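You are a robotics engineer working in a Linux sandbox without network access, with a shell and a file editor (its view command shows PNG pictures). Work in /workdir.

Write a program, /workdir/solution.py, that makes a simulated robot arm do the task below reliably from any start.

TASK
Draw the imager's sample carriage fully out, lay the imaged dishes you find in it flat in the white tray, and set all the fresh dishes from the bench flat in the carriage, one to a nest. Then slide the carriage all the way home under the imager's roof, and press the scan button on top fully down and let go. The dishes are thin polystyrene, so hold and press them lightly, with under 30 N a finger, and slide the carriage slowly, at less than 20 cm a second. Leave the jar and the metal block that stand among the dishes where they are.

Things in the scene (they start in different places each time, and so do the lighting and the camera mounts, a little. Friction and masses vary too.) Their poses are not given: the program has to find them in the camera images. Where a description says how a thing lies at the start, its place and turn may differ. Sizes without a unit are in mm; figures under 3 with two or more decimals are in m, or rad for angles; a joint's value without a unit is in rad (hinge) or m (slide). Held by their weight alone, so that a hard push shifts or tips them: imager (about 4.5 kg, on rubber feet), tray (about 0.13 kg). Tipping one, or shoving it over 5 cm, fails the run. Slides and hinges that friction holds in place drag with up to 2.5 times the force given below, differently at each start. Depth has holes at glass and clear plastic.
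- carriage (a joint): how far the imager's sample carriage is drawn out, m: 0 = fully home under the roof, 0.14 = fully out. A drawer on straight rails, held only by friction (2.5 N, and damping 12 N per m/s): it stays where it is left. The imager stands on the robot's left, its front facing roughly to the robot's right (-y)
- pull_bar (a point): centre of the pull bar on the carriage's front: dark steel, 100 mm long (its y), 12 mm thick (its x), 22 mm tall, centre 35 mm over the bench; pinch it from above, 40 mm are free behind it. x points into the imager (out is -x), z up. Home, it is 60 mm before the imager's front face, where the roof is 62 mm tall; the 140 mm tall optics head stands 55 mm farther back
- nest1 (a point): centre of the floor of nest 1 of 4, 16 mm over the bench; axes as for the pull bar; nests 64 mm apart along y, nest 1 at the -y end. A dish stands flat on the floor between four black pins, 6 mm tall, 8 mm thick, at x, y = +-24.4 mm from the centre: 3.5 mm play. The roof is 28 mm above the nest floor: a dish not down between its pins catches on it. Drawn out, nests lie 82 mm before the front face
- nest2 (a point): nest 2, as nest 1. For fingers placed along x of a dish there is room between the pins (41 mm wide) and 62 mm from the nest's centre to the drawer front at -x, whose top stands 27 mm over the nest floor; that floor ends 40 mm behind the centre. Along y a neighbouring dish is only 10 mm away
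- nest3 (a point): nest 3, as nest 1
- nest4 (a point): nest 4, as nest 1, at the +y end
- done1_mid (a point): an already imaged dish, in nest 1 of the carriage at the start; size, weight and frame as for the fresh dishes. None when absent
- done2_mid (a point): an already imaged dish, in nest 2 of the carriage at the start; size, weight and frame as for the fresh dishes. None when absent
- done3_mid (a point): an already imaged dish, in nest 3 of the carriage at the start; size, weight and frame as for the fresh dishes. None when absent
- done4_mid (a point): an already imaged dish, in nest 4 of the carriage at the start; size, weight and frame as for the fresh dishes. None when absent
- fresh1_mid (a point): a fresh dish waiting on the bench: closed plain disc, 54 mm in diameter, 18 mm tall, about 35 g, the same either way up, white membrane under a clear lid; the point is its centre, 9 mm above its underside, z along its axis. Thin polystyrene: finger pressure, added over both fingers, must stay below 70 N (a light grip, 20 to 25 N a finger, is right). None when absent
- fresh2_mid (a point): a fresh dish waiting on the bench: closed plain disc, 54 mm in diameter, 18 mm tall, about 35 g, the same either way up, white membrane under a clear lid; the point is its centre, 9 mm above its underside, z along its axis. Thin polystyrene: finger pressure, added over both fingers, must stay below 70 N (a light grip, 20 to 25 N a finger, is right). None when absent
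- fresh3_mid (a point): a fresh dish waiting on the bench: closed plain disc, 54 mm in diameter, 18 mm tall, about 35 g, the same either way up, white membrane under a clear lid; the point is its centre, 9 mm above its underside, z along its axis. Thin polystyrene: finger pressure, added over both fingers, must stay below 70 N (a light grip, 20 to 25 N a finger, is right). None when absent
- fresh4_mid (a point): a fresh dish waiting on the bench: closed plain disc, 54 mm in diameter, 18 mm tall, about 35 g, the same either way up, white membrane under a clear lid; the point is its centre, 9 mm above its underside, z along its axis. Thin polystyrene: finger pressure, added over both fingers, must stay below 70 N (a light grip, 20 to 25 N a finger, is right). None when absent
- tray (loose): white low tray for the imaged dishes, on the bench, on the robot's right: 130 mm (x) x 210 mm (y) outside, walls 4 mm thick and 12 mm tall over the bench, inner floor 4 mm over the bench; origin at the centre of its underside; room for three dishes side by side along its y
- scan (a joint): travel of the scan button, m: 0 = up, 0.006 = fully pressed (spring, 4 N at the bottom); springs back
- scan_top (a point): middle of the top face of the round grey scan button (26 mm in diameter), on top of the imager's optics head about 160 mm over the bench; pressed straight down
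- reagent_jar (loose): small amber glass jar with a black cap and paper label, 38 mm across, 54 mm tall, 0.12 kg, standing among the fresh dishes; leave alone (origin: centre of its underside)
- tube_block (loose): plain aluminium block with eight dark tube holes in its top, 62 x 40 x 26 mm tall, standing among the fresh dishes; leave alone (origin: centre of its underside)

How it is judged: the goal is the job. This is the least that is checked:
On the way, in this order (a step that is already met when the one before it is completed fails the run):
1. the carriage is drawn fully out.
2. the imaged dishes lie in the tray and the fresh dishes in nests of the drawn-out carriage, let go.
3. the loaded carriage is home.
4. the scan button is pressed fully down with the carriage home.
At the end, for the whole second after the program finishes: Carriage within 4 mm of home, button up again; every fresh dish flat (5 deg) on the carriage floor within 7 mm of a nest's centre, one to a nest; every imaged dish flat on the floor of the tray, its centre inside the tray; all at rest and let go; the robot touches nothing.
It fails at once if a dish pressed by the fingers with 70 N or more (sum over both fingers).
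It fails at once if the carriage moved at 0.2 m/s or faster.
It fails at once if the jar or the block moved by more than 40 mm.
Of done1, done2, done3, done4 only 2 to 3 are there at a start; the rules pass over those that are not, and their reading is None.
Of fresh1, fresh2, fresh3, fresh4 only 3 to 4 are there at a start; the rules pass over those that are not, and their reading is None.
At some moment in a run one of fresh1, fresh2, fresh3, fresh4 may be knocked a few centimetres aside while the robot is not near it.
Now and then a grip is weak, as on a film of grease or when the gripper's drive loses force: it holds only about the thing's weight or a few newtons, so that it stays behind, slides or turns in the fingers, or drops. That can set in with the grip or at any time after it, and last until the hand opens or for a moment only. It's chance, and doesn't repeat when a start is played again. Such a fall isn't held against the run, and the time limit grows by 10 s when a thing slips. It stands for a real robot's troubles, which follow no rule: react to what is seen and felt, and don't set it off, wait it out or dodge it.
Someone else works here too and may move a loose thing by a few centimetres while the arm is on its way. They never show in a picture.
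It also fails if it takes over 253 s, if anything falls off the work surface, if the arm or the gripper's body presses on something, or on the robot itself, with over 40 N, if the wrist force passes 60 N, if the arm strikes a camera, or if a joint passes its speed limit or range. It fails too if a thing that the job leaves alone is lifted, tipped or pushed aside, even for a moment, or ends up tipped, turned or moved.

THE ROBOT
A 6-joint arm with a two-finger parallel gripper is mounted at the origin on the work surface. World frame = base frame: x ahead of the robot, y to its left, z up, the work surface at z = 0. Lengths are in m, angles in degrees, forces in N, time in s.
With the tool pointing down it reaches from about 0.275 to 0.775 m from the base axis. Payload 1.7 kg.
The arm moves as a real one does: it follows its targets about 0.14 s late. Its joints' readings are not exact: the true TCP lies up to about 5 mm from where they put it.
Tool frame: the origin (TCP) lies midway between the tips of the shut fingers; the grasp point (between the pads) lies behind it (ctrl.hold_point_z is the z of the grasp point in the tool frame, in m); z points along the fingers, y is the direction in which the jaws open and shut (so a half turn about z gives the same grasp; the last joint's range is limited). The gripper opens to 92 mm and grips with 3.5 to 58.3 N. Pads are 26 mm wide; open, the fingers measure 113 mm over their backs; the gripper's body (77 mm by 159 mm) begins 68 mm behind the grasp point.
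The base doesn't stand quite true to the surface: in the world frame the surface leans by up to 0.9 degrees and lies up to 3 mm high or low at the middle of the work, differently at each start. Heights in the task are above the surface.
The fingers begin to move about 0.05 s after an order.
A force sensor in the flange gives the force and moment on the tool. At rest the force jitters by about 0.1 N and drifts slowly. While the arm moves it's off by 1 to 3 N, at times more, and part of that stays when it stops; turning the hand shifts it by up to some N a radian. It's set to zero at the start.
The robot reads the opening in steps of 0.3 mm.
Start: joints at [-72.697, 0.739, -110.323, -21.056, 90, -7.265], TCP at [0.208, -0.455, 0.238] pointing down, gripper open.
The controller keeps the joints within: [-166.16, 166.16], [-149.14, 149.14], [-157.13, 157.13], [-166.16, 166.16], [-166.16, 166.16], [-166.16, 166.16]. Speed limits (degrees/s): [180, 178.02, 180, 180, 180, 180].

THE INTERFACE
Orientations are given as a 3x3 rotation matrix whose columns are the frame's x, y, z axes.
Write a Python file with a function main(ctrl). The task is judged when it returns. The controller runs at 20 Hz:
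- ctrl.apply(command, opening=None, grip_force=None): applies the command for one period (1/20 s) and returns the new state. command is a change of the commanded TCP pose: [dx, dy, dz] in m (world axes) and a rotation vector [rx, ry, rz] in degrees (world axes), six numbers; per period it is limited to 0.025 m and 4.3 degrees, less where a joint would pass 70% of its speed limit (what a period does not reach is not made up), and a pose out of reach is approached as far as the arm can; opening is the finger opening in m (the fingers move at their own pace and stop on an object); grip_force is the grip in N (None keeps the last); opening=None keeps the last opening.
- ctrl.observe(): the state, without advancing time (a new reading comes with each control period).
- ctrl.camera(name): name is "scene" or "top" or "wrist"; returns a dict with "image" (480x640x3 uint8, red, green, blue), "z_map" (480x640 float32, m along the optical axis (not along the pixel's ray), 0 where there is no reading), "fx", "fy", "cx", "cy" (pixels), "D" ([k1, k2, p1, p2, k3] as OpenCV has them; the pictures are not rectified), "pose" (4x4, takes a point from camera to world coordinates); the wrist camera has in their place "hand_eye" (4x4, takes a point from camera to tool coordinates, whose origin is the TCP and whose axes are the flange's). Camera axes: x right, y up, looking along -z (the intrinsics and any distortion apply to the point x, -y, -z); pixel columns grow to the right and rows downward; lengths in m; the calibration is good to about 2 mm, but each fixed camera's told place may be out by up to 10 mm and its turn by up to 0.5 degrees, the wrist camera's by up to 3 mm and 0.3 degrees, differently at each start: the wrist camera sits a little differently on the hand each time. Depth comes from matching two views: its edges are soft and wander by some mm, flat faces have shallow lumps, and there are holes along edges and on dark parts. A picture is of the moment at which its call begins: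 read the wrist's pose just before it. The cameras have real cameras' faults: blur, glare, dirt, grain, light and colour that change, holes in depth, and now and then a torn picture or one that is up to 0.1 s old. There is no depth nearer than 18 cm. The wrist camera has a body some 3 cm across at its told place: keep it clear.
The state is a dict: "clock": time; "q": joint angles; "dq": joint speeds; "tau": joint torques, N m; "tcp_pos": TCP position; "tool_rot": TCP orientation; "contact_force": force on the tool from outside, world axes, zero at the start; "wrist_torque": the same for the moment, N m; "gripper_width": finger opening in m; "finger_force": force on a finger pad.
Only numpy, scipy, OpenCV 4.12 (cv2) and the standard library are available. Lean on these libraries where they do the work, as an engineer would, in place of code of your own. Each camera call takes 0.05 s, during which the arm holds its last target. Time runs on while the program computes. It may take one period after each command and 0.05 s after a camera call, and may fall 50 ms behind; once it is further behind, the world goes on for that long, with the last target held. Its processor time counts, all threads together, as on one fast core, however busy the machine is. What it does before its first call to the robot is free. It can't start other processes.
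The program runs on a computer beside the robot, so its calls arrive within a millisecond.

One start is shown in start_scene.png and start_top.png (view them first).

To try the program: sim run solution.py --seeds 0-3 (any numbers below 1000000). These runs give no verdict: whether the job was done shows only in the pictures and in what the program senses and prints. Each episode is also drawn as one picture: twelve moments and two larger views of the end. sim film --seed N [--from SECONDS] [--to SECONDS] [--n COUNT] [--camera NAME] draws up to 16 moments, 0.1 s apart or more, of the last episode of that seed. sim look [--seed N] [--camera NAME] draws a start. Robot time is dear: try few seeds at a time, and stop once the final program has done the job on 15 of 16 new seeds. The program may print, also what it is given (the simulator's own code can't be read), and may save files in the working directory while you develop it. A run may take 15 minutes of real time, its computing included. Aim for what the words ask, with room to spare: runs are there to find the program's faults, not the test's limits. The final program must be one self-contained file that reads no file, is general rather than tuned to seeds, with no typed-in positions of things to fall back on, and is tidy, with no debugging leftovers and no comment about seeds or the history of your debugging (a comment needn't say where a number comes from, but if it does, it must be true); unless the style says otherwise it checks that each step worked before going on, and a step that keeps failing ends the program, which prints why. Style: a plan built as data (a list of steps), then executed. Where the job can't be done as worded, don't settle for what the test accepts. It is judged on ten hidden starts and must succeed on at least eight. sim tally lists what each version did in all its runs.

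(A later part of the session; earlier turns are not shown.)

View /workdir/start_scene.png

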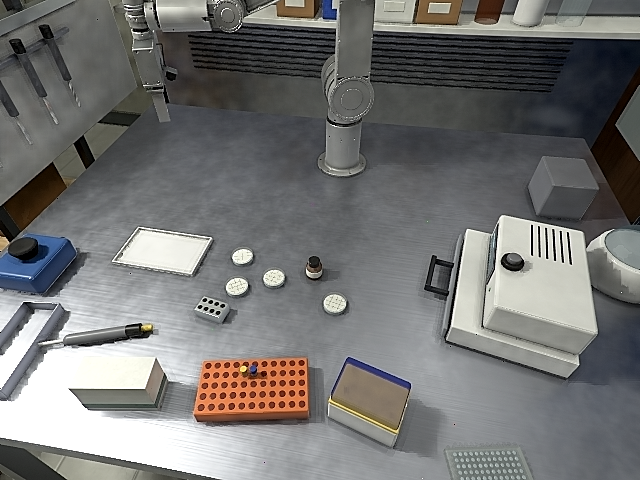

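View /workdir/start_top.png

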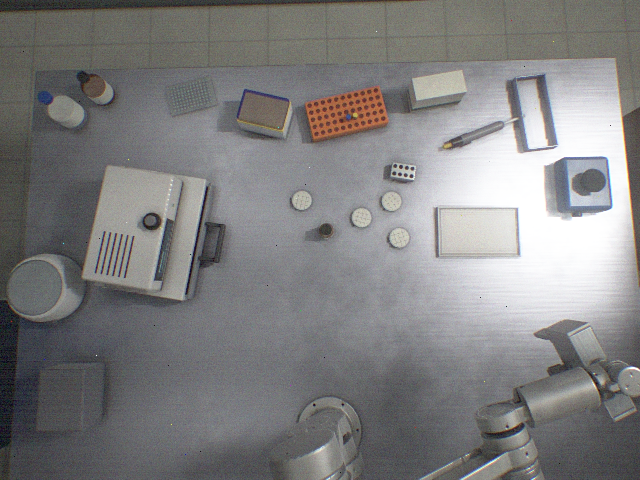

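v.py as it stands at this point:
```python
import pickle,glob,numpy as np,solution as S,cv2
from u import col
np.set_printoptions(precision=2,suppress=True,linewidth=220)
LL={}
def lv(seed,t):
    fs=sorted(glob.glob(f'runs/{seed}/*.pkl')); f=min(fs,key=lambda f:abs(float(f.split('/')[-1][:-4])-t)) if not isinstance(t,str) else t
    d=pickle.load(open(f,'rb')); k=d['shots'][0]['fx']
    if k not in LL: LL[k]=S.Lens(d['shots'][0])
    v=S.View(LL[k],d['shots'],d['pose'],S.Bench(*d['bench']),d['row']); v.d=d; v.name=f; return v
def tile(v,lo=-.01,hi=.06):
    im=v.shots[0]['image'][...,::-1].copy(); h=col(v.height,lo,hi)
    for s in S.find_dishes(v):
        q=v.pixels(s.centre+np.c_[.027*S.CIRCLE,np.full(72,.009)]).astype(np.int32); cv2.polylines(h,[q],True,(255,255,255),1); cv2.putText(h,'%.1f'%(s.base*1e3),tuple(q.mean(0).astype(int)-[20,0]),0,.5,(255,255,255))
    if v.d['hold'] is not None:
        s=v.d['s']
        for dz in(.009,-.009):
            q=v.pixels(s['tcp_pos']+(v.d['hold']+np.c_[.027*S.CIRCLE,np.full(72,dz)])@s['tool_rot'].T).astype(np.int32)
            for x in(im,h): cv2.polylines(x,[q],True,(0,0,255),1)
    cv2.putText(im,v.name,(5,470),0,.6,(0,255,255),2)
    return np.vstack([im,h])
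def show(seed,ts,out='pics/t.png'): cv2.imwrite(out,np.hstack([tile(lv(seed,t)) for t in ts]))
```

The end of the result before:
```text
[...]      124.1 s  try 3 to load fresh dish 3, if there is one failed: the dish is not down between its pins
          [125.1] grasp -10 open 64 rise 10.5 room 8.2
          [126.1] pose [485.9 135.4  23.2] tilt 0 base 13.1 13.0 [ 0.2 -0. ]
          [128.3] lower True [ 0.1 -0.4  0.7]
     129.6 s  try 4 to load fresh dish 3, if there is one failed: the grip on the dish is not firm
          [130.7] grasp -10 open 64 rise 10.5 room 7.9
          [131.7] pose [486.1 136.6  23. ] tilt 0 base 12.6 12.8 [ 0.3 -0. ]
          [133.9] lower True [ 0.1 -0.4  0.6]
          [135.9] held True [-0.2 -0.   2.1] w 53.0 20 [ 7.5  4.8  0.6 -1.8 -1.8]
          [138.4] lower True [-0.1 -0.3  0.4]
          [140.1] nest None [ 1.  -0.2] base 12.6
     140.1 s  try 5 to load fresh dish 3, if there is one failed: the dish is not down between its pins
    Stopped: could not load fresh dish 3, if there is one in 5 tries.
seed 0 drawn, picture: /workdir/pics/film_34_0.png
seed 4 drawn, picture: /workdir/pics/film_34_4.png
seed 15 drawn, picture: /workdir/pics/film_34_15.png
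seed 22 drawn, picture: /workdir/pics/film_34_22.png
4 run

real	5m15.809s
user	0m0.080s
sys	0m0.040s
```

```bash
cd /workdir; cat > t4.py <<'E'
from v import *
def L(s): return pickle.load(open(f'runs/{s}/log.pk','rb'))
for s,a,b in((0,53.8,54.8),(4,128.3,129.2),(0,59.8,60.6)):
    print(s,[(round(x['gripper_width']*1e3,1),round(x['finger_force'],1)) for x in L(s) if a<x['clock']<b])
g=S.Frame(np.array([.5353,.0731]),np.radians(92.9))
for t in(132.0,134.3,139.1,140):
    v=lv(22,t); f=S.find_nests(v,g); v.height=np.minimum(v.height,.016); f2=S.find_nests(v,g)
    d=min(S.find_dishes(v),key=lambda s:S.norm(s.centre[:2]-[.56,.19]))
    print(t,f.world(S.NESTS[1])*1e3,f2.world(S.NESTS[1])*1e3,d.centre_on(.016)*1e3)
l=[x for x in L(15) if 166<x['clock']<170.2]; f0=l[12]['contact_force']
print([(round(x['tcp_pos'][2]*1e3,1),round((x['contact_force']-f0)[2],1)) for x in l])
print(S.find_button(lv(15,166),np.array(l[20]['tcp_pos'][:2]))*1e3, l[30]['tcp_pos']*1e3)
for s,a,b in((0,8.2,13.4),(15,156.7,162)):
    l=[x for x in L(s) if a<x['clock']<b]; f0=l[0]['contact_force']
    for x in l[::4]: print(round(x['clock'],2),x['tcp_pos']*1e3,(x['cmd']-x['tcp_pos'])*1e3,x['contact_force']-f0,round(x['gripper_width']*1e3,1))
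l=[x for x in L(22) if 135.5<x['clock']<136.4]; print([(round(x['tcp_pos'][2]*1e3,1),round((x['contact_force']-l[0]['contact_force'])[2],1)) for x in l])
E
python3 t4.py
```

View /workdir/pics/film_34_15.png

```text
0 [(68.1, 0.0), (66.3, 0.0), (64.0, 0.0), (61.4, 0.0), (58.8, 0.0), (56.2, 0.0), (53.5, 11.1), (53.3, 20.0), (53.3, 20.0), (53.3, 20.0), (53.5, 6.3), (53.8, 1.4), (53.8, 1.1), (53.8, 1.1), (57.9, 0.0), (64.0, 0.0), (66.6, 0.0), (67.5, 0.0), (67.8, 0.0), (67.8, 0.0)]
4 [(64.0, 0.0), (62.6, 0.0), (60.2, 0.0), (58.2, 0.0), (55.6, 0.0), (53.3, 11.5), (53.0, 20.0), (53.0, 20.0), (53.0, 20.0), (53.3, 8.4), (53.8, 2.3), (53.8, 1.8), (53.8, 1.8), (59.1, 0.0), (62.3, 0.0), (63.4, 0.0), (63.7, 0.0), (64.0, 0.0)]
0 [(68.1, 0.0), (68.1, 0.0), (66.3, 0.0), (64.0, 0.0), (61.4, 0.0), (58.8, 0.0), (56.2, 0.1), (53.5, 10.8), (53.3, 20.0), (53.3, 20.0), (53.3, 20.0), (53.3, 20.0), (53.3, 20.0), (53.3, 20.0), (53.3, 20.0), (53.3, 20.0)]
132.0 [559.17 191.41] [558.92 191.32] [559.12 192.09  20.03]
134.3 [562.19 190.96] [561.99 190.71] [562.16 191.73  20.25]
139.1 [559.24 191.43] [559.01 191.34] [559.14 192.1   20.04]
140 [559.3  191.45] [559.16 191.34] [559.33 192.23  20.25]
[(np.float64(173.7), np.float64(0.3)), (np.float64(173.6), np.float64(0.2)), (np.float64(173.4), np.float64(-0.1)), (np.float64(173.4), np.float64(0.1)), (np.float64(173.4), np.float64(0.0)), (np.float64(173.3), np.float64(0.4)), (np.float64(172.9), np.float64(0.7)), (np.float64(171.9), np.float64(0.1)), (np.float64(170.5), np.float64(0.3)), (np.float64(168.8), np.float64(-0.0)), (np.float64(167.1), np.float64(0.5)), (np.float64(165.6), np.float64(-0.5)), (np.float64(164.2), np.float64(0.0)), (np.float64(163.2), np.float64(0.8)), (np.float64(162.4), np.float64(0.0)), (np.float64(162.0), np.float64(-0.1)), (np.float64(161.9), np.float64(0.1)), (np.float64(161.7), np.float64(0.7)), (np.float64(161.6), np.float64(0.4)), (np.float64(161.3), np.float64(0.2)), (np.float64(161.0), np.float64(0.2)), (np.float64(160.6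), np.float64(0.5)), (np.float64(160.2), np.float64(0.7)), (np.float64(159.9), np.float64(0.5)), (np.float64(159.6), np.float64(0.4)), (np.float64(159.3), np.float64(0.5)), (np.float64(159.0), np.float64(0.7)), (np.float64(158.7), np.float64(1.7)), (np.float64(158.5), np.float64(1.5)), (np.float64(158.3), np.float64(2.2)), (np.float64(158.0), np.float64(1.9)), (np.float64(157.7), np.float64(2.1)), (np.float64(157.4), np.float64(2.2)), (np.float64(157.1), np.float64(2.6)), (np.float64(156.8), np.float64(2.5)), (np.float64(156.5), np.float64(2.3)), (np.float64(156.3), np.float64(2.6)), (np.float64(156.1), np.float64(2.8)), (np.float64(156.0), np.float64(2.9)), (np.float64(155.9), np.float64(3.0)), (np.float64(155.8), np.float64(3.0)), (np.float64(155.7), np.float64(3.2)), (np.float64(155.6), np.float64(3.0)), (np.float64(155.5), np.float64(2.9)), (np.float64(155.4), np.float64(3.0)), (np.float64(155.3), np.float64(3.1)), (np.float64(155.2), np.float64(3.7)), (np.float64(155.1), np.float64(3.7)), (np.float64(155.0), np.float64(3.2)), (np.float64(154.9), np.float64(3.4)), (np.float64(154.8), np.float64(3.4)), (np.float64(154.7), np.float64(3.7)), (np.float64(154.6), np.float64(3.9)), (np.float64(154.5), np.float64(3.6)), (np.float64(154.4), np.float64(3.7)), (np.float64(154.3), np.float64(3.5)), (np.float64(154.2), np.float64(3.6)), (np.float64(154.1), np.float64(3.9)), (np.float64(154.0), np.float64(3.8)), (np.float64(153.9), np.float64(4.0)), (np.float64(153.8), np.float64(3.9)), (np.float64(153.7), np.float64(3.6)), (np.float64(153.6), np.float64(4.3)), (np.float64(153.5), np.float64(4.1)), (np.float64(153.3), np.float64(4.3)), (np.float64(153.2), np.float64(4.1)), (np.float64(153.1), np.float64(4.2)), (np.float64(153.0), np.float64(3.8)), (np.float64(153.0), np.float64(4.6)), (np.float64(152.9), np.float64(4.2)), (np.float64(152.8), np.float64(4.6)), (np.float64(152.7), np.float64(5.4)), (np.float64(152.7), np.float64(5.8)), (np.float64(152.7), np.float64(6.3)), (np.float64(152.6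), np.float64(7.2)), (np.float64(152.6), np.float64(7.6)), (np.float64(152.6), np.float64(8.3)), (np.float64(152.6), np.float64(7.8)), (np.float64(152.6), np.float64(8.1)), (np.float64(152.6), np.float64(8.3)), (np.float64(152.6), np.float64(8.1)), (np.float64(152.6), np.float64(8.2)), (np.float64(152.6), np.float64(8.3)), (np.float64(152.6), np.float64(8.2))]
[566.85 302.84 160.28] [567.3  302.75 157.96]
8.25 [511.28 243.12  33.03] [-0.16  0.27 -0.68] [0. 0. 0.] 25.0
8.45 [511.2  243.09  32.9 ] [-0.09  0.3  -0.54] [-0.04  0.44  0.16] 17.2
8.65 [511.25 241.08  32.38] [-0.13  2.31 -0.03] [-8.69 -9.08 11.05] 11.9
8.85 [511.28 241.07  32.39] [-0.16  2.33 -0.04] [-8.68 -8.79 11.13] 11.9
9.05 [511.23 241.09  32.37] [-0.9   0.63  0.67] [-7.64 -7.3  11.08] 11.9
9.25 [510.82 239.59  32.51] [-1.92 -4.33  1.04] [ 8.99  3.8  -1.79] 11.9
9.45 [509.27 231.63  32.44] [-1.76 -6.19  0.84] [6.61 4.37 0.08] 11.9
9.65 [507.47 222.31  32.37] [-1.63 -6.74  0.88] [5.   3.63 1.55] 11.9
9.85 [505.58 212.6   32.32] [-1.54 -6.87  0.96] [3.81 5.01 2.27] 11.9
10.05 [503.65 202.74  32.27] [-1.48 -6.84  1.03] [3.54 5.88 0.72] 11.9
10.25 [501.67 192.93  32.17] [-1.35 -6.86  1.11] [2.37 5.18 1.36] 11.9
10.45 [499.78 183.1   32.15] [-1.35 -6.85  1.13] [3.29 5.75 0.22] 11.9
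10.65 [497.85 173.28  32.09] [-1.25 -6.87  1.18] [4.04 4.37 1.35] 11.9
10.85 [495.91 163.46  32.01] [-1.17 -6.87  1.27] [2.75 4.57 0.05] 11.9
11.05 [494.   153.68  31.96] [-1.11 -6.92  1.24] [3.95 5.19 0.7 ] 11.9
11.25 [492.09 143.88  31.88] [-1.12 -6.94  1.26] [2.48 5.3  1.08] 11.9
11.45 [490.16 134.05  31.85] [-1.12 -6.93  1.26] [ 3.23  4.56 -0.78] 11.9
11.65 [488.23 124.32  31.74] [-0.99 -6.52  1.26] [3.2  4.95 1.55] 11.9
11.85 [486.65 116.14  31.71] [-0.45 -4.14  1.33] [2.66 4.06 0.66] 11.9
12.05 [485.69 111.36  31.73] [ 0.14 -2.14  1.29] [ 3.41  4.41 -2.02] 11.9
12.25 [485.19 108.96  31.75] [ 0.48 -1.35  1.19] [ 4.35  4.94 -3.77] 11.9
12.45 [484.91 107.27  31.68] [ 0.61 -1.25  1.01] [ 1.25  4.94 -1.13] 11.9
12.65 [484.52 105.43  31.79] [ 0.8  -1.01  0.65] [ 3.49  4.75 -5.33] 11.9
12.85 [484.31 104.23  31.76] [ 0.72 -1.38  0.36] [ 2.39  9.09 -5.94] 11.9
13.05 [484.28 104.24  31.8 ] [ 0.83 -1.19  0.09] [ 5.4  12.76 -8.73] 11.9
13.25 [484.63 102.04  31.88] [0.47 1.   0.  ] [-0.14  0.38 -0.6 ] 20.4
156.73 [495.91  30.84  27.31] [-0.74  0.43 -1.21] [0. 0. 0.] 27.9
156.93 [495.63  30.88  27.02] [-0.47  0.39 -0.92] [0.22 0.33 0.14] 21.0
157.13 [495.51  30.54  26.88] [-0.35  0.73 -0.78] [-1.17 -4.77  1.34] 13.1
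157.33 [495.52  30.54  26.89] [-0.36  0.73 -0.79] [-0.76 -2.8   1.51] 11.9
157.53 [495.52  30.56  26.87] [-0.31  1.   -0.74] [-1.18 -3.93  1.66] 11.9
157.73 [495.55  30.73  26.88] [ 0.47  4.96 -0.56] [ 0.14 -5.79  2.6 ] 11.9
157.93 [496.49  35.86  26.97] [ 1.31  8.45 -0.4 ] [-0.92 -5.8  -0.16] 11.9
158.13 [498.2   45.09  27.05] [ 1.48  9.04 -0.23] [-2.41 -5.75  1.75] 11.9
158.33 [499.98  54.88  27.19] [ 1.59  9.06 -0.02] [-1.3  -5.62  0.9 ] 11.9
158.53 [501.75  64.65  27.29] [1.75 9.11 0.05] [-0.87 -5.85 -0.85] 11.9
158.73 [503.57  74.54  27.37] [1.78 9.04 0.18] [-2.7  -5.95  2.01] 11.9
158.93 [505.35  84.32  27.5 ] [1.86 9.09 0.33] [-1.3  -4.78  0.27] 11.9
159.13 [507.15  94.09  27.6 ] [1.95 9.13 0.45] [-2.05 -5.21  0.04] 11.9
159.33 [508.97 103.94  27.73] [1.95 9.12 0.52] [-2.28 -4.67  1.87] 11.9
159.53 [510.74 113.72  27.83] [2.01 9.17 0.66] [-2.33 -5.45 -0.3 ] 11.9
159.73 [512.53 123.49  27.9 ] [2.08 9.22 0.73] [-1.93 -4.17  0.34] 11.9
159.93 [514.36 133.35  28.03] [2.03 9.2  0.79] [-2.56 -5.13  0.41] 11.9
160.13 [516.14 143.13  28.12] [2.07 9.15 0.88] [-1.93 -3.9   0.03] 11.9
160.33 [517.81 152.05  28.23] [1.62 7.   0.85] [-3.67 -4.54 -0.39] 11.9
160.53 [518.83 157.56  28.3 ] [1.15 4.86 0.78] [-1.95 -4.93 -0.86] 11.9
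160.73 [519.28 160.19  28.29] [0.95 3.91 0.78] [-2.01 -4.71 -0.27] 11.9
160.93 [519.58 161.87  28.33] [0.86 3.83 0.74] [-1.98 -5.02 -0.85] 11.9
161.13 [519.99 164.18  28.4 ] [0.79 3.09 0.48] [-0.2  -5.11 -4.28] 11.9
161.33 [520.42 166.52  28.41] [0.73 2.3  0.16] [-0.95 -5.64 -4.97] 11.9
161.53 [520.61 167.23  28.48] [ 0.35  0.63 -0.02] [-0.03 -4.44 -3.23] 13.7
161.73 [521.39 168.66  29.35] [-0.42 -0.8  -0.89] [-0.46 -0.24 -0.47] 22.7
161.93 [521.63 168.37  29.51] [-0.61 -0.62  5.14] [-0.23 -0.5  -0.33] 23.9
[(np.float64(64.1), np.float64(0.0)), (np.float64(60.3), np.float64(0.2)), (np.float64(56.1), np.float64(-0.1)), (np.float64(51.6), np.float64(0.5)), (np.float64(47.2), np.float64(-0.0)), (np.float64(42.8), np.float64(0.3)), (np.float64(38.5), np.float64(-0.2)), (np.float64(34.3), np.float64(-1.4)), (np.float64(30.4), np.float64(-1.3)), (np.float64(27.1), np.float64(16.9)), (np.float64(26.9), np.float64(21.6)), (np.float64(27.0), np.float64(16.6)), (np.float64(27.1), np.float64(13.2)), (np.float64(27.3), np.float64(8.0)), (np.float64(27.4), np.float64(6.4)), (np.float64(27.4), np.float64(4.6)), (np.float64(27.6), np.float64(-0.2)), (np.float64(29.1), np.float64(-1.5))]
```

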